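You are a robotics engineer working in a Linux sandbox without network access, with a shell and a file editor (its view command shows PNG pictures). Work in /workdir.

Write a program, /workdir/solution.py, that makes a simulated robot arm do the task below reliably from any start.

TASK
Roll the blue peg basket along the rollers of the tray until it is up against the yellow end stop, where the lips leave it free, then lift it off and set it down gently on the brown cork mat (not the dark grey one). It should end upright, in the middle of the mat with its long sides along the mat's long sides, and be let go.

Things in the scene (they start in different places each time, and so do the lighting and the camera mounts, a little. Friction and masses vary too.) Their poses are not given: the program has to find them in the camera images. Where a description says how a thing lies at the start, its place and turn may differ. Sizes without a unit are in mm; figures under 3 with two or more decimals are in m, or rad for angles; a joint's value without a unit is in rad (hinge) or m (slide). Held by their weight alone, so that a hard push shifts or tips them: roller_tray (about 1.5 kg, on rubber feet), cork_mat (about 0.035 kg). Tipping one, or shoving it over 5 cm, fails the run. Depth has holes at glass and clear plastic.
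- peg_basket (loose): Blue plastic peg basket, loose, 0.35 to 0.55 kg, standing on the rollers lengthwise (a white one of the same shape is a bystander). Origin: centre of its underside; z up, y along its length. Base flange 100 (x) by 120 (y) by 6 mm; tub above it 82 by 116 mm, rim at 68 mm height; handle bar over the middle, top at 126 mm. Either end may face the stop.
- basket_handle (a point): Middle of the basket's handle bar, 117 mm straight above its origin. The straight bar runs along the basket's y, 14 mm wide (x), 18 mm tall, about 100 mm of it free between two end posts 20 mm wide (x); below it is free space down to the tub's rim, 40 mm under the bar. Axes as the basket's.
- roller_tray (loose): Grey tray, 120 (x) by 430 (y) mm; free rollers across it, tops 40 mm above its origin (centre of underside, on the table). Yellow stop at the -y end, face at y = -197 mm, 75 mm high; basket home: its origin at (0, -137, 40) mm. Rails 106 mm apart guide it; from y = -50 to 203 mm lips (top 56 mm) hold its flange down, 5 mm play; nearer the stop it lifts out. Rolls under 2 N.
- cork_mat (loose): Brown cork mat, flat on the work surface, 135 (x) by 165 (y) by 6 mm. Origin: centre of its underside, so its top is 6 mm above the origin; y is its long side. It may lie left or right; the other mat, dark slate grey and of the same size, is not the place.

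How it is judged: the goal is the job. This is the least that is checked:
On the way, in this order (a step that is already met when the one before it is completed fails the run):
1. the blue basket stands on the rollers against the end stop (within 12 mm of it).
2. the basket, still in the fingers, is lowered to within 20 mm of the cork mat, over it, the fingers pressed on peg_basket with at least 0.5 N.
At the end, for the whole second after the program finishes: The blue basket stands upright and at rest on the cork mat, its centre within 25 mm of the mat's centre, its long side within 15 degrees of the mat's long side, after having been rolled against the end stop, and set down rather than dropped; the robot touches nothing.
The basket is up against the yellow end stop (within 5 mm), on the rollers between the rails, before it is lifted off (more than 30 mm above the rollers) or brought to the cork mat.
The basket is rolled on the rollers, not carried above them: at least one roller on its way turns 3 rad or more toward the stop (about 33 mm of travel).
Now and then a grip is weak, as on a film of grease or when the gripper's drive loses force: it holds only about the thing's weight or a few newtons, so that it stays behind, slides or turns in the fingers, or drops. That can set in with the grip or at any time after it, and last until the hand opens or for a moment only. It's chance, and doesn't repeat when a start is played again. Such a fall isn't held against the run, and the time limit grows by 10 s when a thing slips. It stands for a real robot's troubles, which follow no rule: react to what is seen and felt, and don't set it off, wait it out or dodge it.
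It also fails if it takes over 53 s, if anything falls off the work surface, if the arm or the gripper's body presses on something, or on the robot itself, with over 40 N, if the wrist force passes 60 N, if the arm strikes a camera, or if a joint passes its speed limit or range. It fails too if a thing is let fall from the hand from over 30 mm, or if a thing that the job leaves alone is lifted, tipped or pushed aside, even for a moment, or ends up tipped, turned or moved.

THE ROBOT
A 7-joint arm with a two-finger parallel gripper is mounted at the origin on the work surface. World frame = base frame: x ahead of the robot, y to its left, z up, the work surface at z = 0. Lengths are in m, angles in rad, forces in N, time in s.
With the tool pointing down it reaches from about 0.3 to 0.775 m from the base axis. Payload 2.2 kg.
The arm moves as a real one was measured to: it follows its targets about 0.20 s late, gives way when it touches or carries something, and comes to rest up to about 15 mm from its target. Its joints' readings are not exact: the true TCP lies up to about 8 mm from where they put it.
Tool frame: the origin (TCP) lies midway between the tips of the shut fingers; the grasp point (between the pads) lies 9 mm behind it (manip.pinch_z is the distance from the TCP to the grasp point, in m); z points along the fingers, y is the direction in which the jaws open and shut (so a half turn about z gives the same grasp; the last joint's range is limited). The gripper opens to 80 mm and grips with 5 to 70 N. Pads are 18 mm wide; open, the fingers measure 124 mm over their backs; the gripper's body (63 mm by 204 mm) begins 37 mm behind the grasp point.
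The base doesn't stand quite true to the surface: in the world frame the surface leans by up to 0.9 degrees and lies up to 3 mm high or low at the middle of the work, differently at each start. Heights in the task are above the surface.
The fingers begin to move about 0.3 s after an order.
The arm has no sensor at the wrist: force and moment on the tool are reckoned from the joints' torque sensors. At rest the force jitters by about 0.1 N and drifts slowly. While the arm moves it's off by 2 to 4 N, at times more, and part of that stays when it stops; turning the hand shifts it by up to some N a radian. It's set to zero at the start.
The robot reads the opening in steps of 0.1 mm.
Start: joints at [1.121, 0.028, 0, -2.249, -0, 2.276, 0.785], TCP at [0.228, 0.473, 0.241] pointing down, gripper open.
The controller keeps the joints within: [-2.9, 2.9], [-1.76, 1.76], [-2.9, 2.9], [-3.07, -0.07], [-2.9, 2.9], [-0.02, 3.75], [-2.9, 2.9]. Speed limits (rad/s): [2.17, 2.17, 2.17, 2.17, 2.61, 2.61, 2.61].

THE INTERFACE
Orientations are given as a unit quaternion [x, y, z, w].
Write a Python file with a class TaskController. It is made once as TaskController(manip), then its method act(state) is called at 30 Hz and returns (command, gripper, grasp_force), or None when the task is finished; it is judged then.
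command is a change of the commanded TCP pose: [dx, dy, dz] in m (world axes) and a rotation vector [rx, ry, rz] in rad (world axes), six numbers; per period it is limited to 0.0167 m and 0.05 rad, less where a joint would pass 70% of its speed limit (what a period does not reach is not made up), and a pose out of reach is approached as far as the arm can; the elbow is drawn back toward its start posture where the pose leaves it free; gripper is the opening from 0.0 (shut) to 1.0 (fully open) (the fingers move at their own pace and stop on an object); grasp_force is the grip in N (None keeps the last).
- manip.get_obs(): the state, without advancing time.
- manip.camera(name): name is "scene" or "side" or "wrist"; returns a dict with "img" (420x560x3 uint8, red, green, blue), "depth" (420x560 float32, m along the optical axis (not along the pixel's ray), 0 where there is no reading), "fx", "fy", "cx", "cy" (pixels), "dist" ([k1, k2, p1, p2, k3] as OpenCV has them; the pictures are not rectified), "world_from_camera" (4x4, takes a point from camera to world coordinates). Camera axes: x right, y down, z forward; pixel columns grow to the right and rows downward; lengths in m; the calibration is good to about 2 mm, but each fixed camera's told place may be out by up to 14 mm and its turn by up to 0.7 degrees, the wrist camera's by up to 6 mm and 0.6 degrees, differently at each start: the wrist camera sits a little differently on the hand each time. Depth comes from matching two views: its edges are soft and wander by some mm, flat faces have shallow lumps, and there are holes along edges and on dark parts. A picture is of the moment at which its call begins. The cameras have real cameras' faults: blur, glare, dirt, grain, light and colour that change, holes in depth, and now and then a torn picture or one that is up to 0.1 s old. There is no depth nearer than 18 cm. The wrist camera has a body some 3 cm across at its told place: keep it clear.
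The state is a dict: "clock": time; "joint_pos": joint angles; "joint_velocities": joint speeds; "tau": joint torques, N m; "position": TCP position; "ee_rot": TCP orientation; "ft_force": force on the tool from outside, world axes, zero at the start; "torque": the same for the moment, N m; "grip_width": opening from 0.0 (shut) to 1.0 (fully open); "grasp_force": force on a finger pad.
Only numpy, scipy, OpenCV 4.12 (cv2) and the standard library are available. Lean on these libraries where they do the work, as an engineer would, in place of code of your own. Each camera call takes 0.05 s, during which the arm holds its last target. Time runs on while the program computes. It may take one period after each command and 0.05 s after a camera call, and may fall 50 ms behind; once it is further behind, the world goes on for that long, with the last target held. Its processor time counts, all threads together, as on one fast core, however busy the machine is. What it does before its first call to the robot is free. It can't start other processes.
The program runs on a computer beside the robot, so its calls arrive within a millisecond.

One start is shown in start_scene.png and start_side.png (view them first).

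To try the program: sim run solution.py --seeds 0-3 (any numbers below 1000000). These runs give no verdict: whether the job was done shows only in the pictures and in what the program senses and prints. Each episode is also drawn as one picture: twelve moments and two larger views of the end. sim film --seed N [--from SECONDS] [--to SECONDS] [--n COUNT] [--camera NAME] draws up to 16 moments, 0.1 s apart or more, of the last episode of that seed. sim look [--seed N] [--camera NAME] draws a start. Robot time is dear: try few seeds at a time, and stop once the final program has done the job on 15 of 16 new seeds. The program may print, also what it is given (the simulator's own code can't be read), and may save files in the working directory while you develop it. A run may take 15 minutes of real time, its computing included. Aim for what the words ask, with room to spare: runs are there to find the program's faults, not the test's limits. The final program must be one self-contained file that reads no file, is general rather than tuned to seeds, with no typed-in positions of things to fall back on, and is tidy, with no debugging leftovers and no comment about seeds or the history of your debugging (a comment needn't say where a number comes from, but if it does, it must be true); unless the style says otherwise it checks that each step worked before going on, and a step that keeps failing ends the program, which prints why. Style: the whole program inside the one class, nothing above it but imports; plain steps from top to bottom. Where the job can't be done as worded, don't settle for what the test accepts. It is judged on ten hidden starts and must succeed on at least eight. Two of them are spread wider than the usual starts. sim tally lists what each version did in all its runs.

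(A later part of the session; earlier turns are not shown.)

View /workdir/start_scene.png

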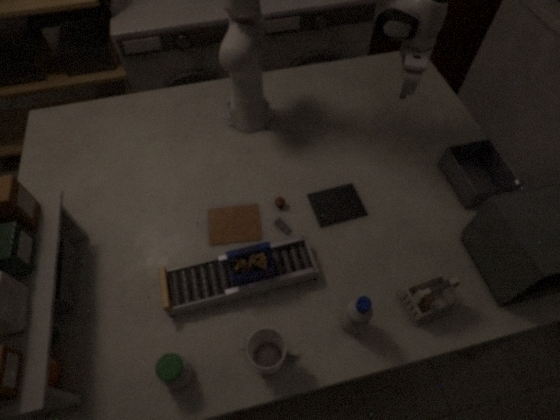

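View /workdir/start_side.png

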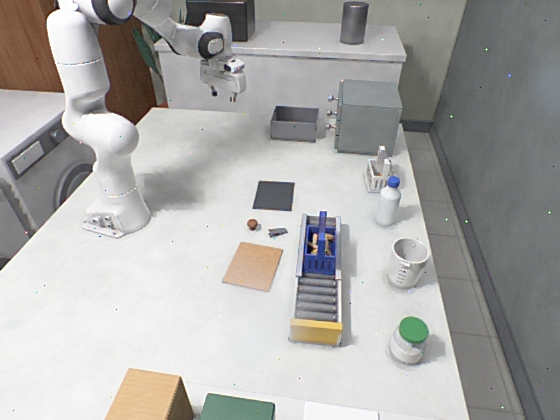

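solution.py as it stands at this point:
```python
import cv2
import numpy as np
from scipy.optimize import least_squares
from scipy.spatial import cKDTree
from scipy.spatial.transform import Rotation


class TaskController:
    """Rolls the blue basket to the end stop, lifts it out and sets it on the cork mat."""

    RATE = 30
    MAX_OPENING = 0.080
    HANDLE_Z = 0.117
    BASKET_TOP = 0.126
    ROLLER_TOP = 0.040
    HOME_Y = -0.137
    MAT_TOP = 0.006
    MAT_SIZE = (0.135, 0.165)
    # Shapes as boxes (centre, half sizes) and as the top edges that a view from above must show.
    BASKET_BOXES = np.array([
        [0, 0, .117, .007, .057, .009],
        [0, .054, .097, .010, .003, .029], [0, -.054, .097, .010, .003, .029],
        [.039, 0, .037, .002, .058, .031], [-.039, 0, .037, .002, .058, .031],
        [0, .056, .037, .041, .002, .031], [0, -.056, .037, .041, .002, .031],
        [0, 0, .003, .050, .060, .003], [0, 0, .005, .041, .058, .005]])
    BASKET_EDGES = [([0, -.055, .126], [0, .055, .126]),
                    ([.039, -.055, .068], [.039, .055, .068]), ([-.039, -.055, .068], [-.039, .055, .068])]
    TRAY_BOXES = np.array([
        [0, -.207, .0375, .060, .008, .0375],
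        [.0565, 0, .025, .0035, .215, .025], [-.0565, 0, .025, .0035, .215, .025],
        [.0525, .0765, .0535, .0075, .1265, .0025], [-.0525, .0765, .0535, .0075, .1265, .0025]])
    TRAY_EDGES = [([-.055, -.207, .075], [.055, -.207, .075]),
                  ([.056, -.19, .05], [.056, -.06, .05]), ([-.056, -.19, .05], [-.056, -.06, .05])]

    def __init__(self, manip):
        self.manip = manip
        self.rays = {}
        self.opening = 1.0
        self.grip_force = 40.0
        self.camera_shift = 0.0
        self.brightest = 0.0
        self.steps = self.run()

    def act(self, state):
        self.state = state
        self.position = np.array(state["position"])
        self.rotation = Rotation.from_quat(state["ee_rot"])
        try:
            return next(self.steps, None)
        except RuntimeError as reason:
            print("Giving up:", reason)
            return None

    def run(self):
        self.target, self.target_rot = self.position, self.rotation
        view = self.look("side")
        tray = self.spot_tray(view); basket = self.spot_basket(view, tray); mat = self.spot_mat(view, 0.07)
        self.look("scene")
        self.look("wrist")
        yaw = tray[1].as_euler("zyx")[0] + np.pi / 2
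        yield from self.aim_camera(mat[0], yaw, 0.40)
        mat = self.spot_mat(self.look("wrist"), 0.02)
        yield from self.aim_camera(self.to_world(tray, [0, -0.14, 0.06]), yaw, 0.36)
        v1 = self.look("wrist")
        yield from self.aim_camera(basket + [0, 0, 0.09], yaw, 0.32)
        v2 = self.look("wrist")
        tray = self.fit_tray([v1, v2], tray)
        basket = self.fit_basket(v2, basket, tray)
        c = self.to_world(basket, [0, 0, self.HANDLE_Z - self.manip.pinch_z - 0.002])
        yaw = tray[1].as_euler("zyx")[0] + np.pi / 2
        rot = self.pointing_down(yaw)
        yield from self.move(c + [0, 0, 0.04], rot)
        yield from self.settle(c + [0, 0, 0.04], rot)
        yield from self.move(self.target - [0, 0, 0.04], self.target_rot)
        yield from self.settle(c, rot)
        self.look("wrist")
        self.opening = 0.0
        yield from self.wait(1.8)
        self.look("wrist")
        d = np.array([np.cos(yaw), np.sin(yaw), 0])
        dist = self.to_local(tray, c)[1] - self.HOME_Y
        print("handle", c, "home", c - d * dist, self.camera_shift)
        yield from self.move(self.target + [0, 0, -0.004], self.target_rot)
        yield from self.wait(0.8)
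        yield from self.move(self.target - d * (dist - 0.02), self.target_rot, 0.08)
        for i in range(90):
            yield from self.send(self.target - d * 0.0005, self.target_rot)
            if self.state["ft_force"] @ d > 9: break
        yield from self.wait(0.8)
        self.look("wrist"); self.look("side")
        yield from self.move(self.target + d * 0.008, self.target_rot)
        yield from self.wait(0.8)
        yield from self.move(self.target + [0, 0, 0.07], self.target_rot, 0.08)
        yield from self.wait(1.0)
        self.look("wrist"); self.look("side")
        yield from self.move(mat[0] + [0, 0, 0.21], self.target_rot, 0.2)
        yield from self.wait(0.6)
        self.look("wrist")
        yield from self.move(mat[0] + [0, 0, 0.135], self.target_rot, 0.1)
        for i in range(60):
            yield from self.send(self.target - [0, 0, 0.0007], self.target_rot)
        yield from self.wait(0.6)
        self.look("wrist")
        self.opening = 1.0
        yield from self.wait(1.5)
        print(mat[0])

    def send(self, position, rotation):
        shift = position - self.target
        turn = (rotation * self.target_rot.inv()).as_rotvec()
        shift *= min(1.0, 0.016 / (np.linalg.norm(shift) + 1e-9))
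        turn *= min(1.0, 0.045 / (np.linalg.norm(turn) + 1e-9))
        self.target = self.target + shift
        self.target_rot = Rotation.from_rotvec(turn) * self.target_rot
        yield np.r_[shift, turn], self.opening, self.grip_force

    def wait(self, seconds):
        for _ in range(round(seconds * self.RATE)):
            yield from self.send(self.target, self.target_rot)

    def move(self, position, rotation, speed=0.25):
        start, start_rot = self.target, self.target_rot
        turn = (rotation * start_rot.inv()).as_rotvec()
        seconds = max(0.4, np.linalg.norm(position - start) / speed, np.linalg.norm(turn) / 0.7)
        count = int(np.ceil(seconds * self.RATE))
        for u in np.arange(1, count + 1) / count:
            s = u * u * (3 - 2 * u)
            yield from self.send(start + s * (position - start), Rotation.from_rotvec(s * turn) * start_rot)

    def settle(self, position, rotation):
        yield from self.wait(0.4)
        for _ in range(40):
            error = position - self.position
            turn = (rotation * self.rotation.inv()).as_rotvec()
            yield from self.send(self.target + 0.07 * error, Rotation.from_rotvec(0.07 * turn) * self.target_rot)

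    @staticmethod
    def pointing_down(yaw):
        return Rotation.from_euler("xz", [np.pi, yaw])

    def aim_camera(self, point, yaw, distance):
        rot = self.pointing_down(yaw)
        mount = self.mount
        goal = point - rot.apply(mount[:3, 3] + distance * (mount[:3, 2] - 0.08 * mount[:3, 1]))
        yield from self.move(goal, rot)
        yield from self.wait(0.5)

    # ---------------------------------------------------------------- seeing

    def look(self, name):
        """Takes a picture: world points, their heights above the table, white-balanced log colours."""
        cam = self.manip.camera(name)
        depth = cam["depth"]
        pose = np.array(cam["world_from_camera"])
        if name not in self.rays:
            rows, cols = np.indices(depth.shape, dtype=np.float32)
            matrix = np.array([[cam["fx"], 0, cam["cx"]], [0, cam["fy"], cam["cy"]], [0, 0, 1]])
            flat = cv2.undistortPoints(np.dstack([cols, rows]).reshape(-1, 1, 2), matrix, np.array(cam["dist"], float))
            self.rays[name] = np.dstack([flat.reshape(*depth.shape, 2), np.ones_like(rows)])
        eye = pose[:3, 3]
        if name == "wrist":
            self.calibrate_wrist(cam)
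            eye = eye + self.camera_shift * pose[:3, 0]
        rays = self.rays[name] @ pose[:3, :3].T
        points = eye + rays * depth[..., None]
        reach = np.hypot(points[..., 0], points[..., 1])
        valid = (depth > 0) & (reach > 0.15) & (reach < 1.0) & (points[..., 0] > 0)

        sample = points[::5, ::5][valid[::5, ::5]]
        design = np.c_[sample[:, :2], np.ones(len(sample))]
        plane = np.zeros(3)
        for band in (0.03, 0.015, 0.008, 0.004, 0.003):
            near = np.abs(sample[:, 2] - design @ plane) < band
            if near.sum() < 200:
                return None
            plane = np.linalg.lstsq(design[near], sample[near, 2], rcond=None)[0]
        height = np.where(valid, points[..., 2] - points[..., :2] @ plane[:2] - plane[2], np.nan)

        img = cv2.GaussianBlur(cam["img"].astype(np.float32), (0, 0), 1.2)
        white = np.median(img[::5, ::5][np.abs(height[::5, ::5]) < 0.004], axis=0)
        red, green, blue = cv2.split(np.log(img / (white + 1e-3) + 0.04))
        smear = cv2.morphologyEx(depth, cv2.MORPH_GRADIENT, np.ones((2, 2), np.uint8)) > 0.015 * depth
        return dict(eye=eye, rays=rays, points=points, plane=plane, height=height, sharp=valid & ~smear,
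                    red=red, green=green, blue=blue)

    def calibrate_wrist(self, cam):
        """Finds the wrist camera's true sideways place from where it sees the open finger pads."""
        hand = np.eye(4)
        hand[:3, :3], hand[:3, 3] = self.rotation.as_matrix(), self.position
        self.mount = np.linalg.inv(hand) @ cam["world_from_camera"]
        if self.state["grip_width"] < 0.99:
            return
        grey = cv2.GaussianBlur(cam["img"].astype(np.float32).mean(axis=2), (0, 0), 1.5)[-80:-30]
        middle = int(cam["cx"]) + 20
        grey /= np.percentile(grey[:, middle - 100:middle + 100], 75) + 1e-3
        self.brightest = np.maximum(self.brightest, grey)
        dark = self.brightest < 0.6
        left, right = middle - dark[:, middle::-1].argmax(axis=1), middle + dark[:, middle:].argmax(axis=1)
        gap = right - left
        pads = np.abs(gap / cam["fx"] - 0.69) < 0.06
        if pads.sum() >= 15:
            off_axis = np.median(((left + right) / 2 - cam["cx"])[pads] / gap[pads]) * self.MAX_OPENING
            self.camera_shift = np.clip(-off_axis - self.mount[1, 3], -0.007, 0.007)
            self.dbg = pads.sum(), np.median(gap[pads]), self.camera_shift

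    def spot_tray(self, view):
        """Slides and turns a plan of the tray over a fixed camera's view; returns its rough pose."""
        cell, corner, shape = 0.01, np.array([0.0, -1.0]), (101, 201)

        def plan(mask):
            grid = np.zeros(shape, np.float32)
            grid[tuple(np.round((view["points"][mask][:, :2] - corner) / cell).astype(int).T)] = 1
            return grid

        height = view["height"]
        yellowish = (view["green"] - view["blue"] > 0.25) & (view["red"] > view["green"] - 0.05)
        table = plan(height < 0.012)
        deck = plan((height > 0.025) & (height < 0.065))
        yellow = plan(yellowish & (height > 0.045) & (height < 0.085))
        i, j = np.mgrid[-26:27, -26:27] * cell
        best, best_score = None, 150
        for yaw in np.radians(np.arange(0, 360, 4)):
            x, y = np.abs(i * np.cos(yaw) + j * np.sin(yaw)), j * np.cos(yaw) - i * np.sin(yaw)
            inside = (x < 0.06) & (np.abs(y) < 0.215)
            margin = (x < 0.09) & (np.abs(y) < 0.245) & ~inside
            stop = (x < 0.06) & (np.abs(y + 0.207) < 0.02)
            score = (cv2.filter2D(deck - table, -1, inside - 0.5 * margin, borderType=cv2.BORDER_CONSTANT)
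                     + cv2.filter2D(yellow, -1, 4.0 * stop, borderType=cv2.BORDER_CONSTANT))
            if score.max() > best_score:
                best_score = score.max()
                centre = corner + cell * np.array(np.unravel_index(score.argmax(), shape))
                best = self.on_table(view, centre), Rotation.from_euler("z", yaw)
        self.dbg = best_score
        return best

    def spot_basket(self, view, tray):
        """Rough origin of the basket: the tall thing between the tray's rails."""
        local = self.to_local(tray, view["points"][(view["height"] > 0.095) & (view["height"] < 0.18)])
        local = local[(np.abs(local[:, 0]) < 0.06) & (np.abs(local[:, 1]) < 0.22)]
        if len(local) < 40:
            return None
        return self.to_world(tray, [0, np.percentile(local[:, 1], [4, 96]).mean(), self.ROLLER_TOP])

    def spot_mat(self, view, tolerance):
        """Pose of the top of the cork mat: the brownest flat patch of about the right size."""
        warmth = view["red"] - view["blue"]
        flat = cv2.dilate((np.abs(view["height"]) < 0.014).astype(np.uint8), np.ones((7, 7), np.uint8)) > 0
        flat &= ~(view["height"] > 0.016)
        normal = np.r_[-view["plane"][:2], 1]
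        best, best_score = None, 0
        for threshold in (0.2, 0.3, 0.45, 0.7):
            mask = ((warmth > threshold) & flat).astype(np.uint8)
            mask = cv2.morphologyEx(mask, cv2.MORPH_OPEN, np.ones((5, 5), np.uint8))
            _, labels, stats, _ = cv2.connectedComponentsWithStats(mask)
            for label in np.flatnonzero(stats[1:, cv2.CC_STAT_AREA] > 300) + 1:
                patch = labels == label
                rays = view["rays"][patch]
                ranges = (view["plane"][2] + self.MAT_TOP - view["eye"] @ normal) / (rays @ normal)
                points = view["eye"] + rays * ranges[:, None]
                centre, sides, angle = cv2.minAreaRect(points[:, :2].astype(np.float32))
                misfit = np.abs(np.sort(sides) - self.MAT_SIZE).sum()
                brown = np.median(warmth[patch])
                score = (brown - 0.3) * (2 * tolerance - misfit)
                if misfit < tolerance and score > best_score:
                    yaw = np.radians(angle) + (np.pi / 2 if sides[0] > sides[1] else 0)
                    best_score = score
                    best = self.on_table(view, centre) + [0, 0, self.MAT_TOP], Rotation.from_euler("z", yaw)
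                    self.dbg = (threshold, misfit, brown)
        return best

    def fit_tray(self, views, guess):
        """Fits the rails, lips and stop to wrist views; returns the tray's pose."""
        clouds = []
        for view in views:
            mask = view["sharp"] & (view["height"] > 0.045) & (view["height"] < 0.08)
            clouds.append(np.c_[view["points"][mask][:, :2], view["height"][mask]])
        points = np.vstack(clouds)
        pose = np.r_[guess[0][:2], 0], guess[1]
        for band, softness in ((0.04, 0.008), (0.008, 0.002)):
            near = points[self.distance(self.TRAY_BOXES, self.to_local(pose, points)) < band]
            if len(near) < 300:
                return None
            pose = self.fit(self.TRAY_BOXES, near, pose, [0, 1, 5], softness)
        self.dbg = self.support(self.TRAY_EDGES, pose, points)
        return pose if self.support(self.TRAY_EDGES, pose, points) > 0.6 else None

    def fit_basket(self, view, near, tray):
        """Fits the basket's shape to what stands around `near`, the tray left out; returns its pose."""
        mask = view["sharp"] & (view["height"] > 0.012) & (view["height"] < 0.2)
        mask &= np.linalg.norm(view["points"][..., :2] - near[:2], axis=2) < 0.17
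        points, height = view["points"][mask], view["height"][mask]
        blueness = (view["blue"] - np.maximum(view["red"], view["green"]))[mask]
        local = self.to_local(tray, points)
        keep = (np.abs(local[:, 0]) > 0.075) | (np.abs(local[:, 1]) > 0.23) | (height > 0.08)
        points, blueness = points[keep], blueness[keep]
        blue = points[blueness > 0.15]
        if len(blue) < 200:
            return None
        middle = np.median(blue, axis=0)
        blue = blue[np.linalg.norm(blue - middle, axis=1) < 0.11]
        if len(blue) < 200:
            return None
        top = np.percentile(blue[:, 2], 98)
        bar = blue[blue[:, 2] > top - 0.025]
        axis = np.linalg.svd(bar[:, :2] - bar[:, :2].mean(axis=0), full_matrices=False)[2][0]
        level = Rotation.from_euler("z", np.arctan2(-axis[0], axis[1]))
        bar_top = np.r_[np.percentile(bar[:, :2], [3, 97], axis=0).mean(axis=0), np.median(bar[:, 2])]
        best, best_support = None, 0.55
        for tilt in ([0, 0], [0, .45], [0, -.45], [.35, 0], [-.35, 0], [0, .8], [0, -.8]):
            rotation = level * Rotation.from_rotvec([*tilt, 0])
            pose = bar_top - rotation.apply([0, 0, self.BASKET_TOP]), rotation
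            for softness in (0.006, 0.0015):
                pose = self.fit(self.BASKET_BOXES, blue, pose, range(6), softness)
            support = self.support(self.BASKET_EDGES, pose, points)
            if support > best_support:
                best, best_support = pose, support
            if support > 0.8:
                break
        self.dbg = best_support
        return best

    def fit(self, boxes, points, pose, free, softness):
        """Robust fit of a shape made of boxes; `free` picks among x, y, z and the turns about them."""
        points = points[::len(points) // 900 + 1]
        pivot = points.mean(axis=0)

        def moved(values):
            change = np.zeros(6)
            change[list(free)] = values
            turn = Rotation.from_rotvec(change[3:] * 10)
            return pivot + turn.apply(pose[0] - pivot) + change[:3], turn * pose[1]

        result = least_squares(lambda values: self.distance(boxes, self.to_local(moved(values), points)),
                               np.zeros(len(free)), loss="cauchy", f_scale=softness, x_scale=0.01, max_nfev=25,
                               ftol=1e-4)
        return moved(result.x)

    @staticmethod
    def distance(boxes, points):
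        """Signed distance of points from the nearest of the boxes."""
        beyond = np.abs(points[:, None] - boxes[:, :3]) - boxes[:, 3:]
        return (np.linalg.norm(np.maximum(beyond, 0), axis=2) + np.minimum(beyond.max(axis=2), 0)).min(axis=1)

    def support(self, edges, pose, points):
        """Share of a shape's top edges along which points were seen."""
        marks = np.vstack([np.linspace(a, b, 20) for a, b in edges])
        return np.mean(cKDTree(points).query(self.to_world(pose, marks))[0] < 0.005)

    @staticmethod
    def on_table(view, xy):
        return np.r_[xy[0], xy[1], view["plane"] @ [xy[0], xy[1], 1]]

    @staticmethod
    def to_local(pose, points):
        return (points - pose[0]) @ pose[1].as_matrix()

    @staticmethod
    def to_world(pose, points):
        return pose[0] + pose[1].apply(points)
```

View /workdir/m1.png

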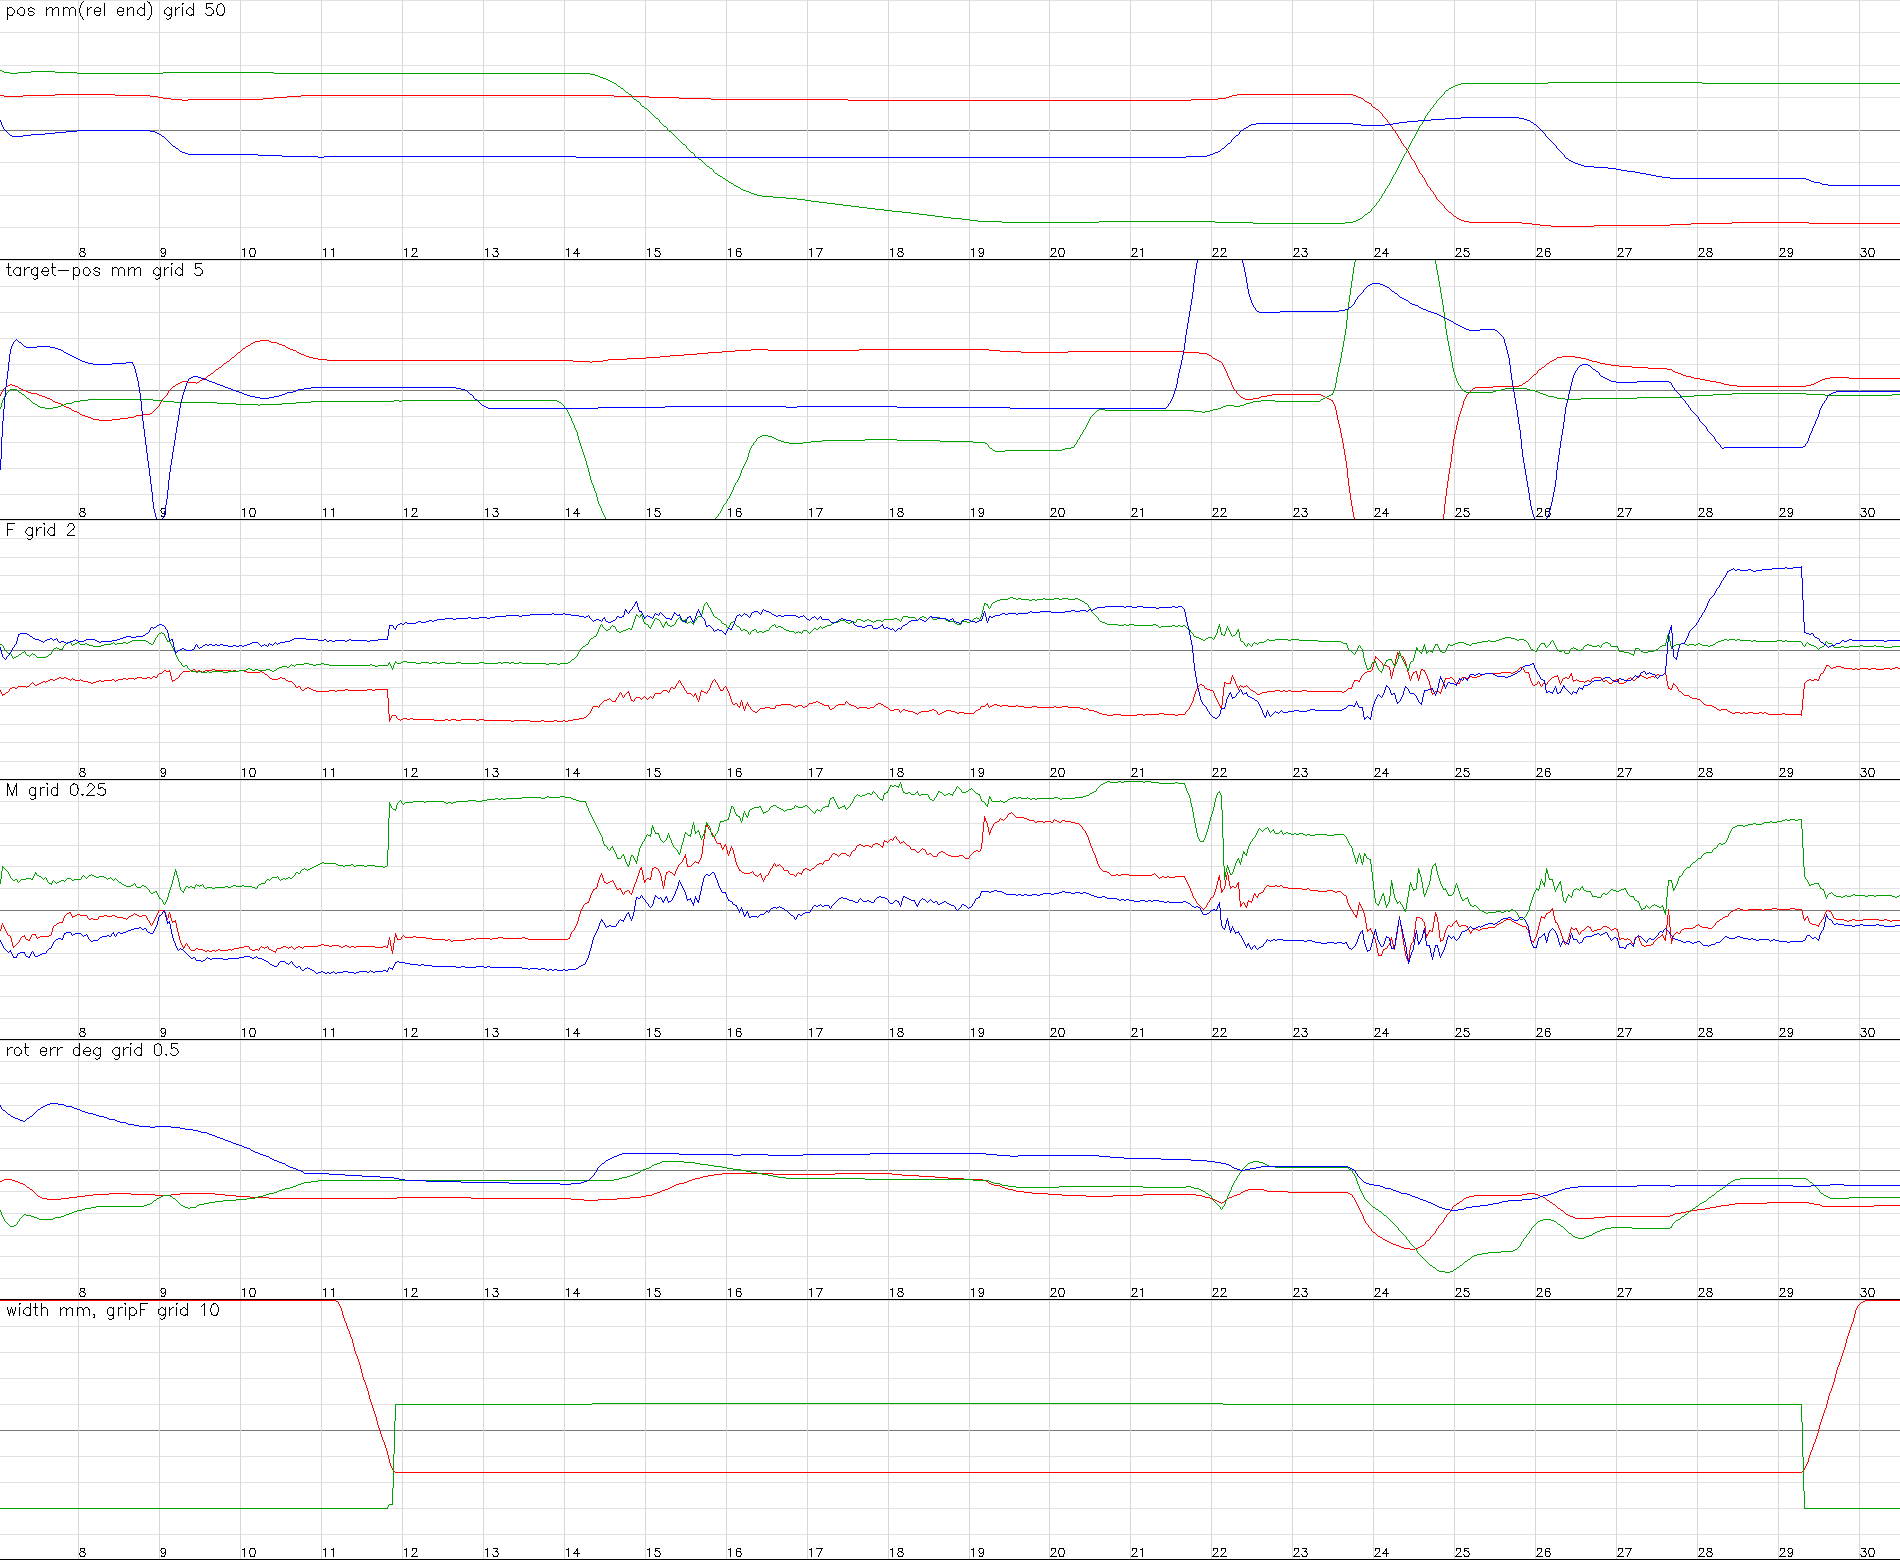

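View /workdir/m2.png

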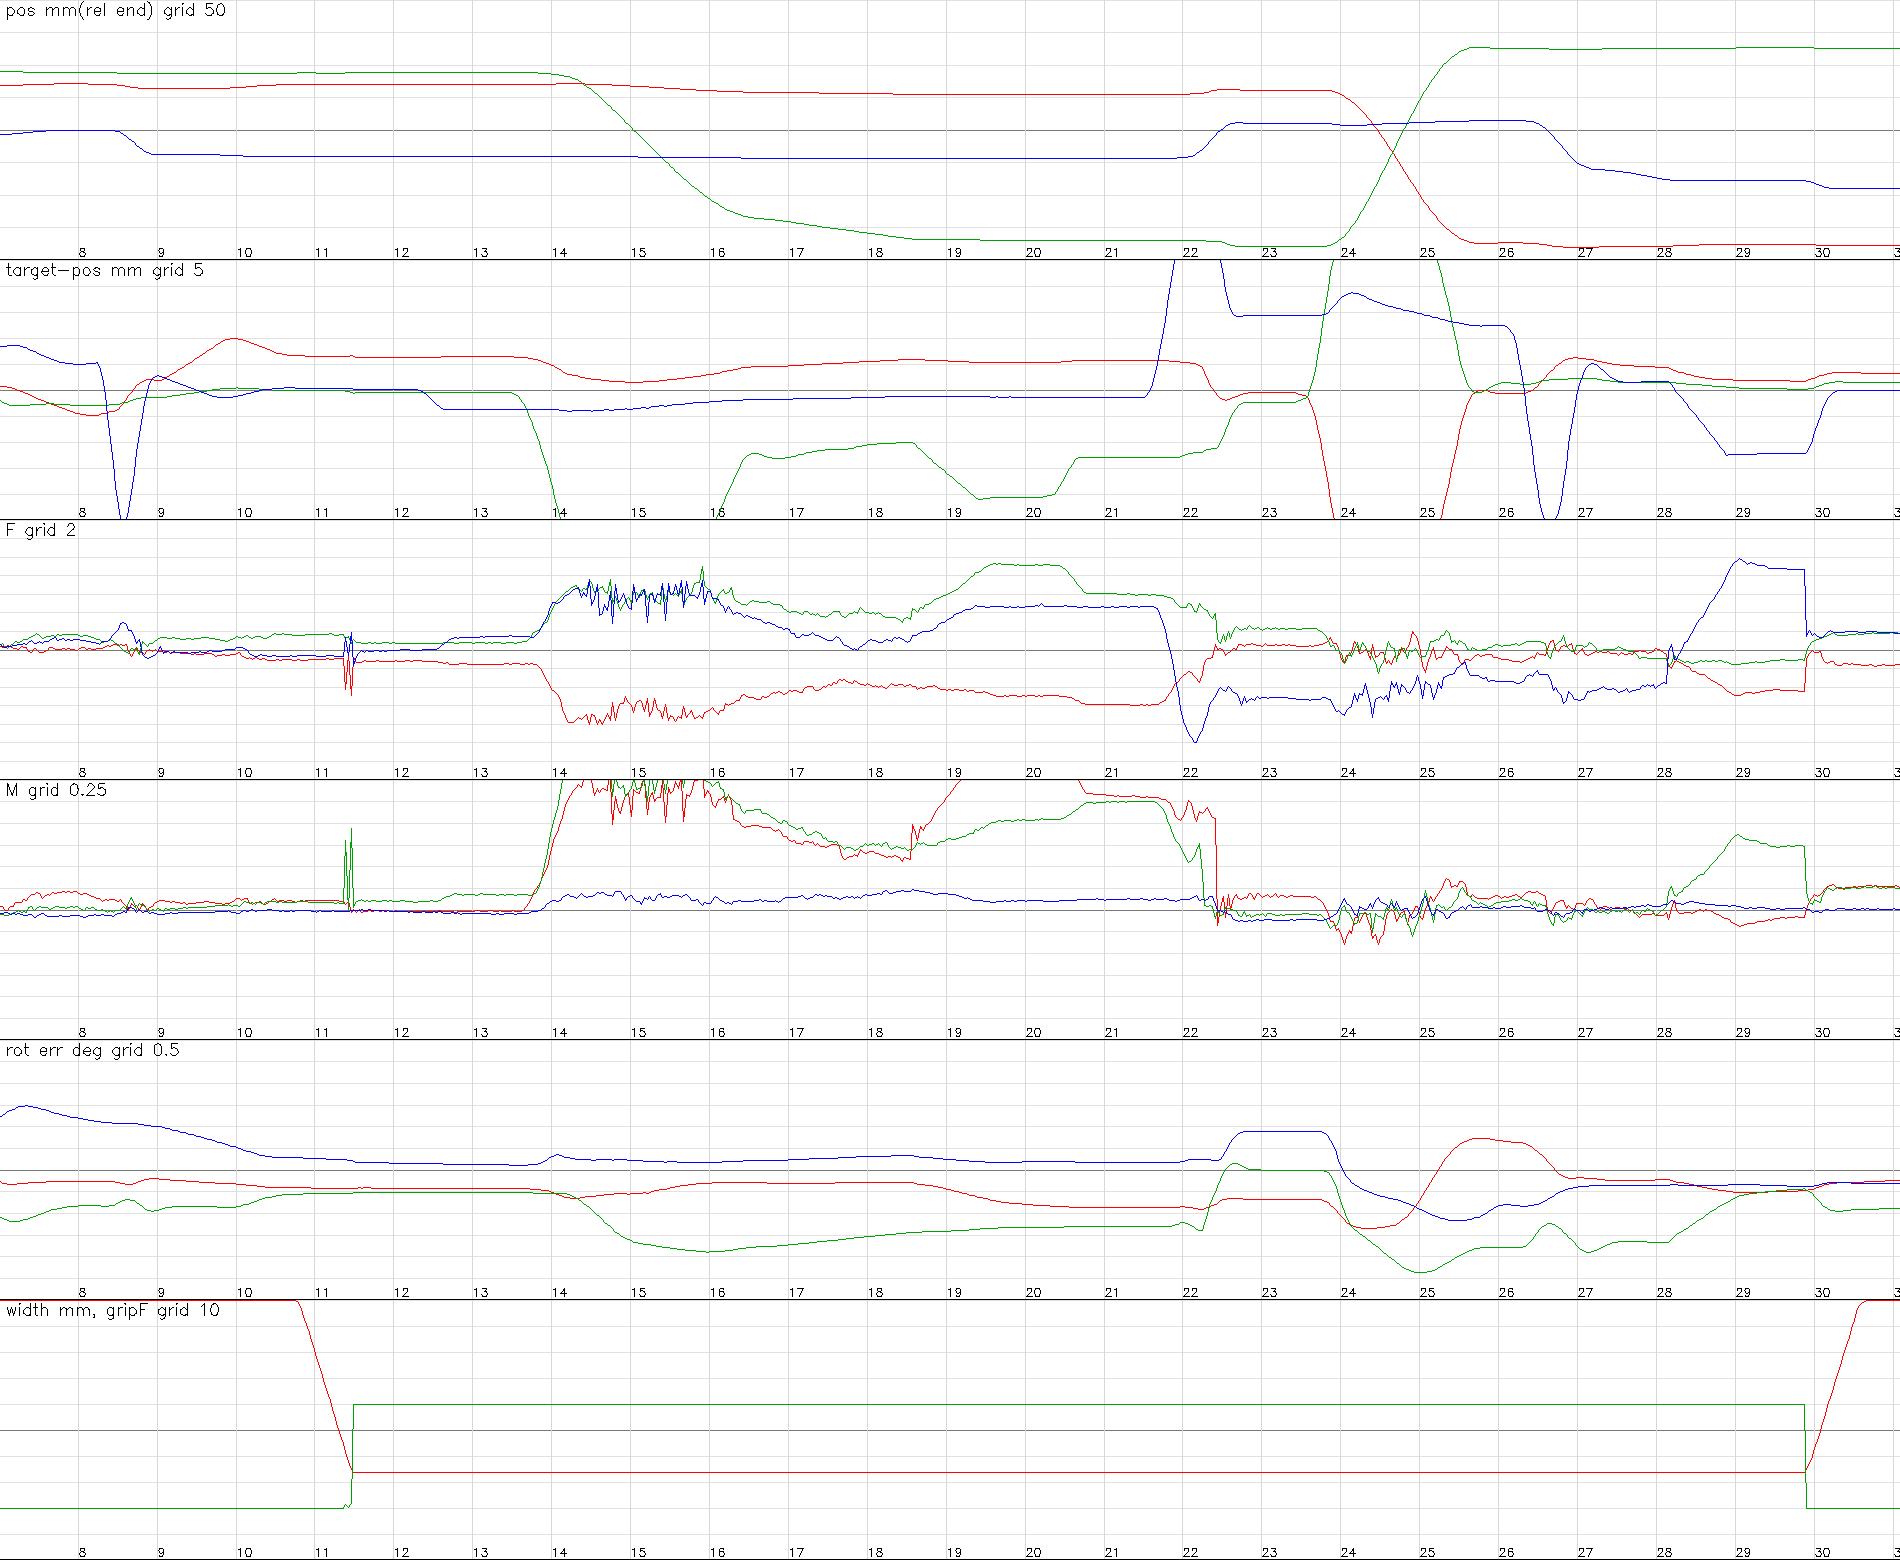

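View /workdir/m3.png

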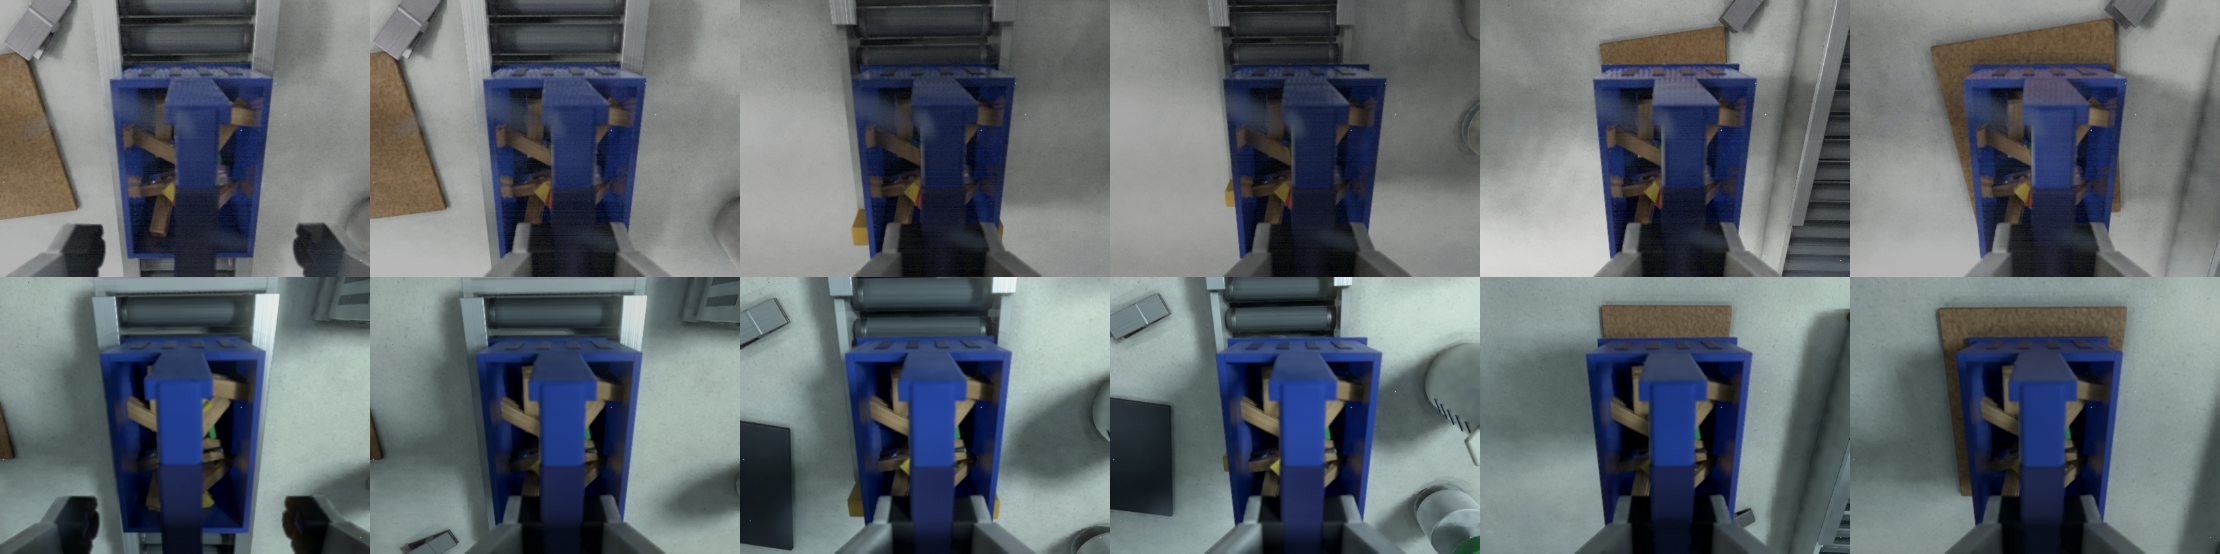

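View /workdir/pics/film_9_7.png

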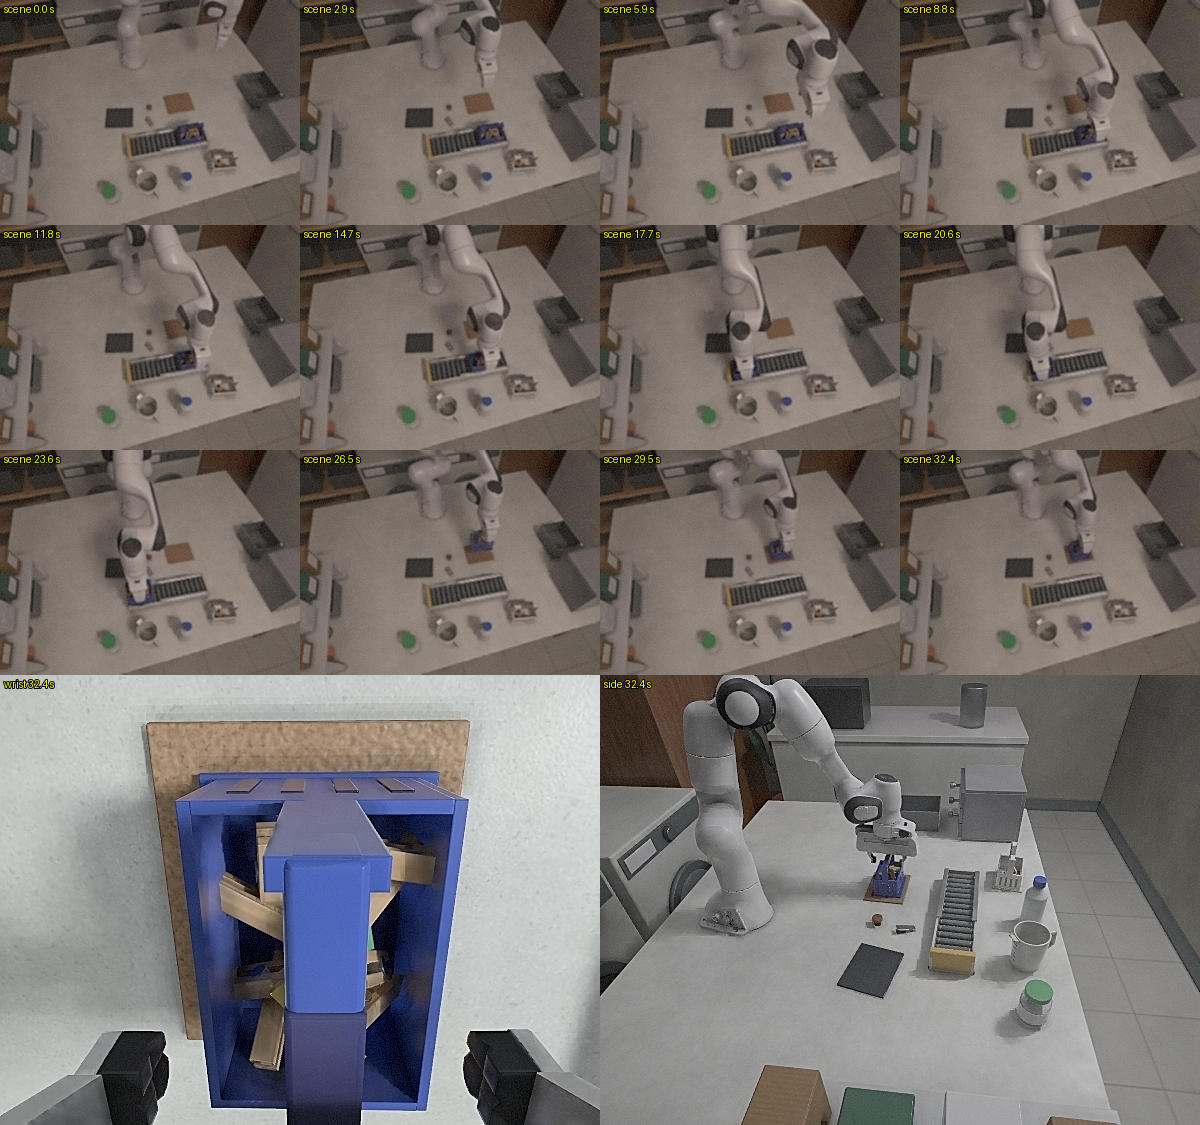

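```bash
cd /workdir; cat > edit3.py <<'E'
s=open('solution.py').read()
a=s.index('    def __init__'); b=s.index('    # ---------------------------------------------------------------- seeing')
s=s[:a]+'''    def __init__(self, manip):
        self.manip = manip
        self.opening = 1.0
        self.rays = {}
        self.brightest = 0.0
        self.camera_shift = 0.0
        self.reached_stop = False
        # Height of the TCP above the basket's underside when the pads are on the bar.
        self.hang = self.HANDLE_Z - manip.pinch_z - 0.002
        self.steps = self.run()

    def act(self, state):
        self.state = state
        self.position = np.array(state["position"])
        self.rotation = Rotation.from_quat(state["ee_rot"])
        self.force = np.array(state["ft_force"])
        try:
            return next(self.steps, None)
        except RuntimeError as reason:
            print("Giving up:", reason)
            return None

    # ---------------------------------------------------------------- the job

    def run(self):
        self.target, self.target_rot = self.position, self.rotation
        tray, place, mats = yield from self.survey()
        self.mat = yield from self.measure_mat(mats, tray)
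        self.tray, basket = yield from self.measure_tray(tray, place)
        for _ in range(self.ATTEMPTS):
            trouble = yield from self.bring_to_mat(basket)
            place = self.position - self.rotation.apply([0, 0, -self.hang])
            yield from self.let_go()
            basket = yield from self.find_basket(place)
            trouble = trouble or self.misplacement(basket)
            if not trouble:
                print("Done: the basket stands on the cork mat.")
                return
            print(f"At {self.state['clock']:.1f} s: {trouble}.")
        raise RuntimeError(f"{trouble}, after {self.ATTEMPTS} attempts")

    def bring_to_mat(self, basket):
        """One attempt, from gripping to setting down. Like its steps, it returns what went wrong, if anything."""
        on_rollers = not self.reached_stop or self.is_on_rollers(basket)
        trouble = yield from self.grip_handle(basket, on_rollers)
        if not trouble and on_rollers:
            trouble = yield from self.roll_to_stop(basket)
        if not trouble:
            trouble = yield from self.lift_off()
        if not trouble:
            trouble = yield from self.set_on_mat()
        return trouble

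    def survey(self):
        """Rough tray pose, basket place and mat candidates from the fixed cameras."""
        self.look("wrist")
        tray, place, mats = None, None, []
        for _ in range(3):
            for view in filter(None, (self.look("side"), self.look("scene"))):
                if place is None:
                    tray = self.spot_tray(view)
                    place = tray and self.spot_basket(view, tray)
                mats += filter(None, [self.spot_mat(view, 0.07)])
            if place is not None and mats:
                return tray, place, mats
            yield from self.wait(0.3)
        raise RuntimeError("the fixed cameras show no " + ("tray with a basket" if place is None else "cork mat"))

    def measure_mat(self, mats, tray):
        for centre, _ in mats[:3]:
            yield from self.aim_camera(centre, self.hand_along(tray[1], centre), 0.42)
            for tolerance in (0.012, 0.02, 0.035):
                view = self.look("wrist")
                mat = view and self.spot_mat(view, tolerance)
                if mat:
                    return mat
                yield from self.wait(0.1)
        raise RuntimeError("the wrist camera can't find the cork mat")

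    def measure_tray(self, rough, place):
        hand = self.hand_along(rough[1], rough[0])
        for _ in range(3):
            yield from self.aim_camera(self.to_world(rough, [0, self.HOME_Y, 0.06]), hand, 0.36)
            at_stop = self.look("wrist")
            yield from self.aim_camera(place + [0, 0, 0.09], hand, 0.32)
            at_basket = self.look("wrist")
            tray = at_stop and at_basket and self.fit_tray([at_stop, at_basket], rough)
            basket = tray and self.fit_basket(at_basket, place, tray)
            if basket:
                return tray, basket
        raise RuntimeError("the wrist camera can't make out the " + ("basket" if tray else "tray"))

    def grip_handle(self, basket, on_rollers):
        up = basket[1].apply([0, 0, 1])
        tilt = np.arccos(up[2])
        if tilt > np.radians(55):
            raise RuntimeError("the basket has fallen over, and I can't stand it up")
        handle = self.to_world(basket, [0, 0, self.HANDLE_Z])
        hand = self.hand_along(self.tray[1] if on_rollers else basket[1], handle)
        if not on_rollers and tilt > np.radians(3):
            hand = Rotation.align_vectors([up], [[0, 0, 1]])[0] * hand
        goal = handle + hand.apply([0, 0, self.HANDLE_Z - self.hang])
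        yield from self.move(goal - hand.apply([0, 0, 0.05]), hand)
        yield from self.move(goal, hand, speed=0.1)
        yield from self.settle(goal, hand, 0.0015)
        self.tare = self.force
        self.opening = 0.0
        yield from self.wait(1.6, until=lambda: self.state["grasp_force"] > 0.9 * self.GRIP_FORCE)
        yield from self.wait(0.2)
        if abs(self.gap() - self.BAR_WIDTH) > 0.004:
            return "the fingers did not close on the handle bar"
        self.gripped_view = self.basket_in_hand()
        return None

    def roll_to_stop(self, basket):
        """Draws the basket to the stop, resting on the rollers and yielding to the rails, until it stalls there."""
        across, back = self.tray[1].apply([[1, 0, 0], [0, 1, 0]])
        home = self.position @ back - (self.to_local(self.tray, basket[0])[1] - self.HOME_Y)
        track, speed = [], 0.0
        for _ in range(12 * self.RATE):
            to_go = self.position @ back - home
            load = self.force - self.tare
            track.append(to_go)
            if self.is_lost() or self.is_limp():
                return "the grip gave way while rolling"
            if to_go < -0.015:
                return "the hand passed the stop without the basket meeting it"
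            if self.has_stalled(track) and load @ back > (4.0 if to_go < 0.008 else 9.0):
                break
            speed = min(speed + 0.008, np.clip(1.2 * (to_go - 0.01), 0.02, 0.10))
            sideways = np.clip(load @ across - np.clip(load @ across, -1, 1), -4, 4)
            upward = np.clip(load[2] - np.clip(load[2], 0, 2), -4, 4)
            velocity = -speed * back + 0.003 * (sideways * across + [0, 0, upward])
            yield from self.send(self.target + velocity / self.RATE, self.target_rot)
        else:
            return "the basket did not get to the stop in time"
        self.dbg = ("stop", to_go, load)
        yield from self.move(self.position - 0.003 * back, self.target_rot)
        if to_go > 0.012:
            return "the basket jammed short of the stop"
        if self.has_shifted():
            return "the basket slid in the fingers while rolling"
        self.reached_stop = True
        return None

    def lift_off(self):
        """Takes the weight, sees that the basket came along, and raises it above the stop."""
        start = self.position
        yield from self.move(self.target + [0, 0, self.SAG + 0.012], self.target_rot, speed=0.05)
        yield from self.wait(0.3)
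        if self.is_lost():
            return "the basket stayed behind at the lift"
        if self.is_limp() or self.has_shifted():
            yield from self.lower_onto(start[2])
            return "the basket slid in the fingers at the lift"
        top = max(self.mat[0][2] + 0.09 + self.hang, start[2] + 0.035)
        yield from self.move(np.r_[self.target[:2], top + self.SAG], self.target_rot, speed=0.1, until=self.is_lost)
        yield from self.wait(0.6, until=lambda: self.position[2] > top - 0.008 or self.is_lost())
        if self.is_lost():
            return "the basket dropped at the lift"
        if self.position[2] < top - 0.015:
            yield from self.lower_onto(start[2])
            return "the basket would not lift clear"
        return None

    def set_on_mat(self):
        centre, heading = self.mat
        hand = self.hand_along(heading, centre)
        hover = centre + [0, 0, self.hang + 0.02]
        yield from self.move(np.r_[centre[:2], self.target[2]], hand, speed=0.2, until=self.is_lost)
        yield from self.wait(0.15, until=self.is_lost)
        yield from self.move(hover + [0, 0, 0.006], hand, speed=0.1, until=self.is_lost)
        yield from self.settle(hover, hand, 0.004, until=self.is_lost)
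        yield from self.lower_onto(centre[2] + self.hang)
        return "the basket dropped on the way to the mat" if self.is_lost() else None

    def lower_onto(self, height):
        """Creeps down until the basket stands; `height` is where the TCP is expected to be then."""
        track, hanging = [], self.force[2]
        for _ in range(5 * self.RATE):
            track.append(self.position[2])
            landed = self.has_stalled(track) and self.force[2] > hanging + 3.5
            if landed or self.is_lost() or self.position[2] < height - 0.012:
                break
            yield from self.send(self.target - [0, 0, 0.022 / self.RATE], self.target_rot)
        self.dbg = ("land", self.position[2] - height, self.force[2] - hanging)

    def let_go(self):
        """Eases off, opens the fingers and backs away along them."""
        if not self.is_lost():
            yield from self.move(self.position, self.target_rot, speed=0.1)
        self.opening = 1.0
        yield from self.wait(1.5, until=lambda: self.gap() > 0.06)
        yield from self.move(self.position - self.rotation.apply([0, 0, 0.07]), self.target_rot, speed=0.15)

    def find_basket(self, near):
        """Looks for the basket around `near`, and takes the mat's pose anew if all of it shows."""
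        hand = self.hand_along(self.rotation * Rotation.from_euler("z", np.pi / 2), near)
        for distance in (0.33, 0.42, 0.35, 0.42):
            yield from self.aim_camera(np.r_[near[:2], 0.11], hand, distance)
            view = self.look("wrist")
            if not view:
                continue
            basket = self.fit_basket(view, near, self.tray)
            if basket:
                self.mat = self.spot_mat(view, 0.008) or self.mat
                return basket
            blue = view["points"][self.blue_pixels(view, near, 0.25)]
            if len(blue) > 200:
                near = np.median(blue, axis=0)
        raise RuntimeError("the basket can't be found again, or has fallen over")

    # ---------------------------------------------------------------- checks

    def misplacement(self, basket):
        offset = self.to_local(self.mat, basket[0])
        axes = (self.mat[1].inv() * basket[1]).as_matrix()
        turn, tilt = np.degrees(np.arccos(np.clip([abs(axes[1, 1]), axes[2, 2]], 0, 1)))
        self.dbg = ("final", offset, turn, tilt)
        if np.hypot(*offset[:2]) > 0.016 or turn > 9 or tilt > 6:
            return (f"the basket stands {1000 * np.hypot(*offset[:2]):.0f} mm off the mat's middle, "
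                    f"turned {turn:.0f} and tilted {tilt:.0f} degrees")
        return None

    def is_on_rollers(self, basket):
        x, y, _ = self.to_local(self.tray, basket[0])
        axes = (self.tray[1].inv() * basket[1]).as_matrix()
        return abs(x) < 0.008 and abs(y) < 0.15 and min(abs(axes[1, 1]), axes[2, 2]) > np.cos(np.radians(4))

    def gap(self):
        return self.state["grip_width"] * self.MAX_OPENING

    def is_lost(self):
        return self.gap() < self.BAR_WIDTH / 2

    def is_limp(self):
        return self.state["grasp_force"] < 0.3 * self.GRIP_FORCE

    def has_stalled(self, track):
        window = round(0.35 * self.RATE)
        return len(track) > window and track[-window - 1] - track[-1] < 0.0012

    def basket_in_hand(self):
        """Fine detail of the part of the wrist picture that a gripped basket fills."""
        img = np.sqrt(self.manip.camera("wrist")["img"][110:350, 180:410].astype(np.float32) + 1)
        return cv2.GaussianBlur(img, (0, 0), 2) - cv2.GaussianBlur(img, (0, 0), 8)

    def has_shifted(self):
        """Whether the basket has moved in the fingers; a second picture guards against a torn one."""
        margin = 25
        pattern = self.gripped_view[margin:-margin, margin:-margin]
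        for _ in range(2):
            match = cv2.matchTemplate(self.basket_in_hand(), pattern, cv2.TM_CCOEFF_NORMED)
            _, likeness, _, where = cv2.minMaxLoc(match)
            self.dbg = ("match", likeness, where[0] - margin, where[1] - margin)
            if likeness > 0.4 and np.hypot(where[0] - margin, where[1] - margin) < 9:
                return False
        return True

    # ---------------------------------------------------------------- moving

    def send(self, position, rotation):
        """One control period toward a pose, keeping account of the commanded pose."""
        shift = position - self.target
        turn = (rotation * self.target_rot.inv()).as_rotvec()
        shift *= min(1.0, 0.016 / (np.linalg.norm(shift) + 1e-9))
        turn *= min(1.0, 0.045 / (np.linalg.norm(turn) + 1e-9))
        self.target = self.target + shift
        self.target_rot = Rotation.from_rotvec(turn) * self.target_rot
        yield np.r_[shift, turn], self.opening, self.GRIP_FORCE

    def wait(self, seconds, until=lambda: False):
        for _ in range(round(seconds * self.RATE)):
            if until():
                return
            yield from self.send(self.target, self.target_rot)

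    def move(self, position, rotation, speed=0.25, until=lambda: False):
        """Straight, smooth move, slow enough that the controller's joint speed limit doesn't cut it short."""
        start, start_rot = self.target, self.target_rot
        turn = (rotation * start_rot.inv()).as_rotvec()
        swing = np.arctan2(position[1], position[0]) - np.arctan2(start[1], start[0])
        seconds = max(0.3, np.linalg.norm(position - start) / speed, np.linalg.norm(turn) / 0.8,
                      abs(turn[2] - swing) / 1.0, abs(swing) / 0.8)
        count = int(np.ceil(seconds * self.RATE))
        for u in np.arange(1, count + 1) / count:
            if until():
                return
            s = u * u * (3 - 2 * u)
            yield from self.send(start + s * (position - start), Rotation.from_rotvec(s * turn) * start_rot)

    def settle(self, position, rotation, tolerance, until=lambda: False):
        """Works off the error with which the arm comes to rest."""
        yield from self.wait(0.3, until)
        for _ in range(2 * self.RATE):
            error = position - self.position
            turn = (rotation * self.rotation.inv()).as_rotvec()
            if until() or max(np.linalg.norm(error), 0.1 * np.linalg.norm(turn)) < tolerance:
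                return
            yield from self.send(self.target + 0.08 * error, Rotation.from_rotvec(0.08 * turn) * self.target_rot)

    def hand_along(self, heading, place):
        """Hand pointing down, jaws across a thing's y axis: the nearer of the two turns that the last joint allows."""
        x, y, _ = heading.apply([0, 1, 0])
        now = np.arctan2(*self.target_rot.apply([1, 0, 0])[1::-1])
        neutral = np.arctan2(place[1], place[0]) + np.pi / 4
        yaws = np.arctan2(y, x) + np.pi * np.arange(-2, 3)
        yaws = yaws[np.abs(yaws - neutral) < 2.2]
        return Rotation.from_euler("xz", [np.pi, yaws[np.cos(yaws - now).argmax()]])

    def aim_camera(self, point, hand, distance):
        """Puts `point` a little above the middle of the wrist picture, and lets the arm come to rest."""
        goal = point - hand.apply(self.mount[:3, 3] + distance * (self.mount[:3, 2] - 0.08 * self.mount[:3, 1]))
        reach = np.hypot(*goal[:2])
        goal[:2] *= np.clip(reach, 0.32, 0.74) / reach
        yield from self.move(goal, hand)
        yield from self.wait(0.55)

'''+s[b:]
s=s.replace('''    MAX_OPENING = 0.080
''','''    ATTEMPTS = 4
    GRIP_FORCE = 50.0
    MAX_OPENING = 0.080
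    SAG = 0.014  # how far the loaded arm hangs below its target after rising
    BAR_WIDTH = 0.014
''')
a=s.index('    def fit_basket'); b=s.index('        top = np.percentile(blue')
s=s[:a]+'''    def blue_pixels(self, view, near, radius):
        blue = view["blue"] - np.maximum(view["red"], view["green"]) > 0.15
        return (blue & view["sharp"] & (view["height"] > 0.012) & (view["height"] < 0.22)
                & (np.linalg.norm(view["points"][..., :2] - near[:2], axis=2) < radius))

    def fit_basket(self, view, near, tray):
        """Fits the basket's shape to the blue points around `near`, the tray's left out; returns its pose."""
        mask = self.blue_pixels(view, near, 0.15)
        blue = view["points"][mask]
        x, y, _ = np.abs(self.to_local(tray, blue)).T
        blue = blue[(x > 0.065) | (y > 0.22) | (view["height"][mask] > 0.06)]
        if len(blue) < 200:
            return None
        middle = np.median(blue, axis=0)
        blue = blue[np.linalg.norm(blue - middle, axis=1) < 0.11]
        if len(blue) < 200:
            return None
        points = view["points"][view["sharp"] & (np.linalg.norm(view["points"] - middle, axis=2) < 0.13)]
'''+s[b:]
open('solution.py','w').write(s)
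E
python3 edit3.py
python3 - <<'E'
s=open('/workdir/wrap.txt').read()
s=s.replace("    def dump(s):","""    def __setattr__(s,k,v):
        if k=='dbg':
            if isinstance(v,tuple) and isinstance(v[0],str): print('  %.1f'%s.state['clock'],*[np.round(x,4) if not isinstance(x,str) else x for x in v])
        else: object.__setattr__(s,k,v)
    def dump(s):""")
open('/workdir/wrap.txt','w').write(s)
E
mv data/* old; cat solution.py wrap.txt > dev.py; sim run dev.py --seeds 6-9
```

```text
seed 6: ran (41.0 s, 0.63 s of it while the program computed)
  peaks (forces smoothed over 0.04 s; joint_speed as a share of its limit): {'wrist_N': 3.37, 'joint_speed': 0.5}
  printed:
    At 18.1 s: the hand passed the stop without the basket meeting it.
    At 25.6 s: the hand passed the stop without the basket meeting it.
    At 32.5 s: the hand passed the stop without the basket meeting it.
    At 39.5 s: the hand passed the stop without the basket meeting it.
    Giving up: the hand passed the stop without the basket meeting it, after 4 attempts
    log data/r220027_485.pkl
seed 7: ran (41.06 s, 0.76 s of it while the program computed)
  peaks (forces smoothed over 0.04 s; joint_speed as a share of its limit): {'wrist_N': 3.59, 'joint_speed': 0.42}
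  printed:
    At 17.9 s: the hand passed the stop without the basket meeting it.
    At 25.1 s: the hand passed the stop without the basket meeting it.
    At 32.1 s: the hand passed the stop without the basket meeting it.
    At 39.6 s: the hand passed the stop without the basket meeting it.
    Giving up: the hand passed the stop without the basket meeting it, after 4 attempts
    log data/r220023_514.pkl
seed 8: ran (25.27 s, 0.51 s of it while the program computed)
  peaks (forces smoothed over 0.04 s; joint_speed as a share of its limit): {'wrist_N': 6.02, 'joint_speed': 0.56}
  printed:
      15.0 stop 0.0012 [-0.3011  4.6442  0.3625]
      15.3 match 0.9504 -1 0
      16.2 match 0.9578 0 0
      21.1 land -0.0005 6.7287
      23.8 final [-0.0068  0.0039  0.0005] 0.9452 1.3118
    Done: the basket stands on the cork mat.
    log data/r220004_855.pkl
seed 9: ran (26.69 s, 0.49 s of it while the program computed)
  peaks (forces smoothed over 0.04 s; joint_speed as a share of its limit): {'wrist_N': 5.8, 'joint_speed': 0.63}
  printed:
      16.4 stop -0.0143 [-1.1871  3.9276  2.3288]
      16.6 match 0.9573 -1 0
      17.5 match 0.9635 0 0
      22.5 land -0.0001 5.7328
      25.2 final [-0.0067  0.0002  0.0003] 0.7794 1.1887
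    Done: the basket stands on the cork mat.
    log data/r220007_492.pkl
seed 6 drawn, picture: /workdir/pics/film_13_6.png
seed 7 drawn, picture: /workdir/pics/film_13_7.png
seed 8 drawn, picture: /workdir/pics/film_13_8.png
seed 9 drawn, picture: /workdir/pics/film_13_9.png
4 run
```

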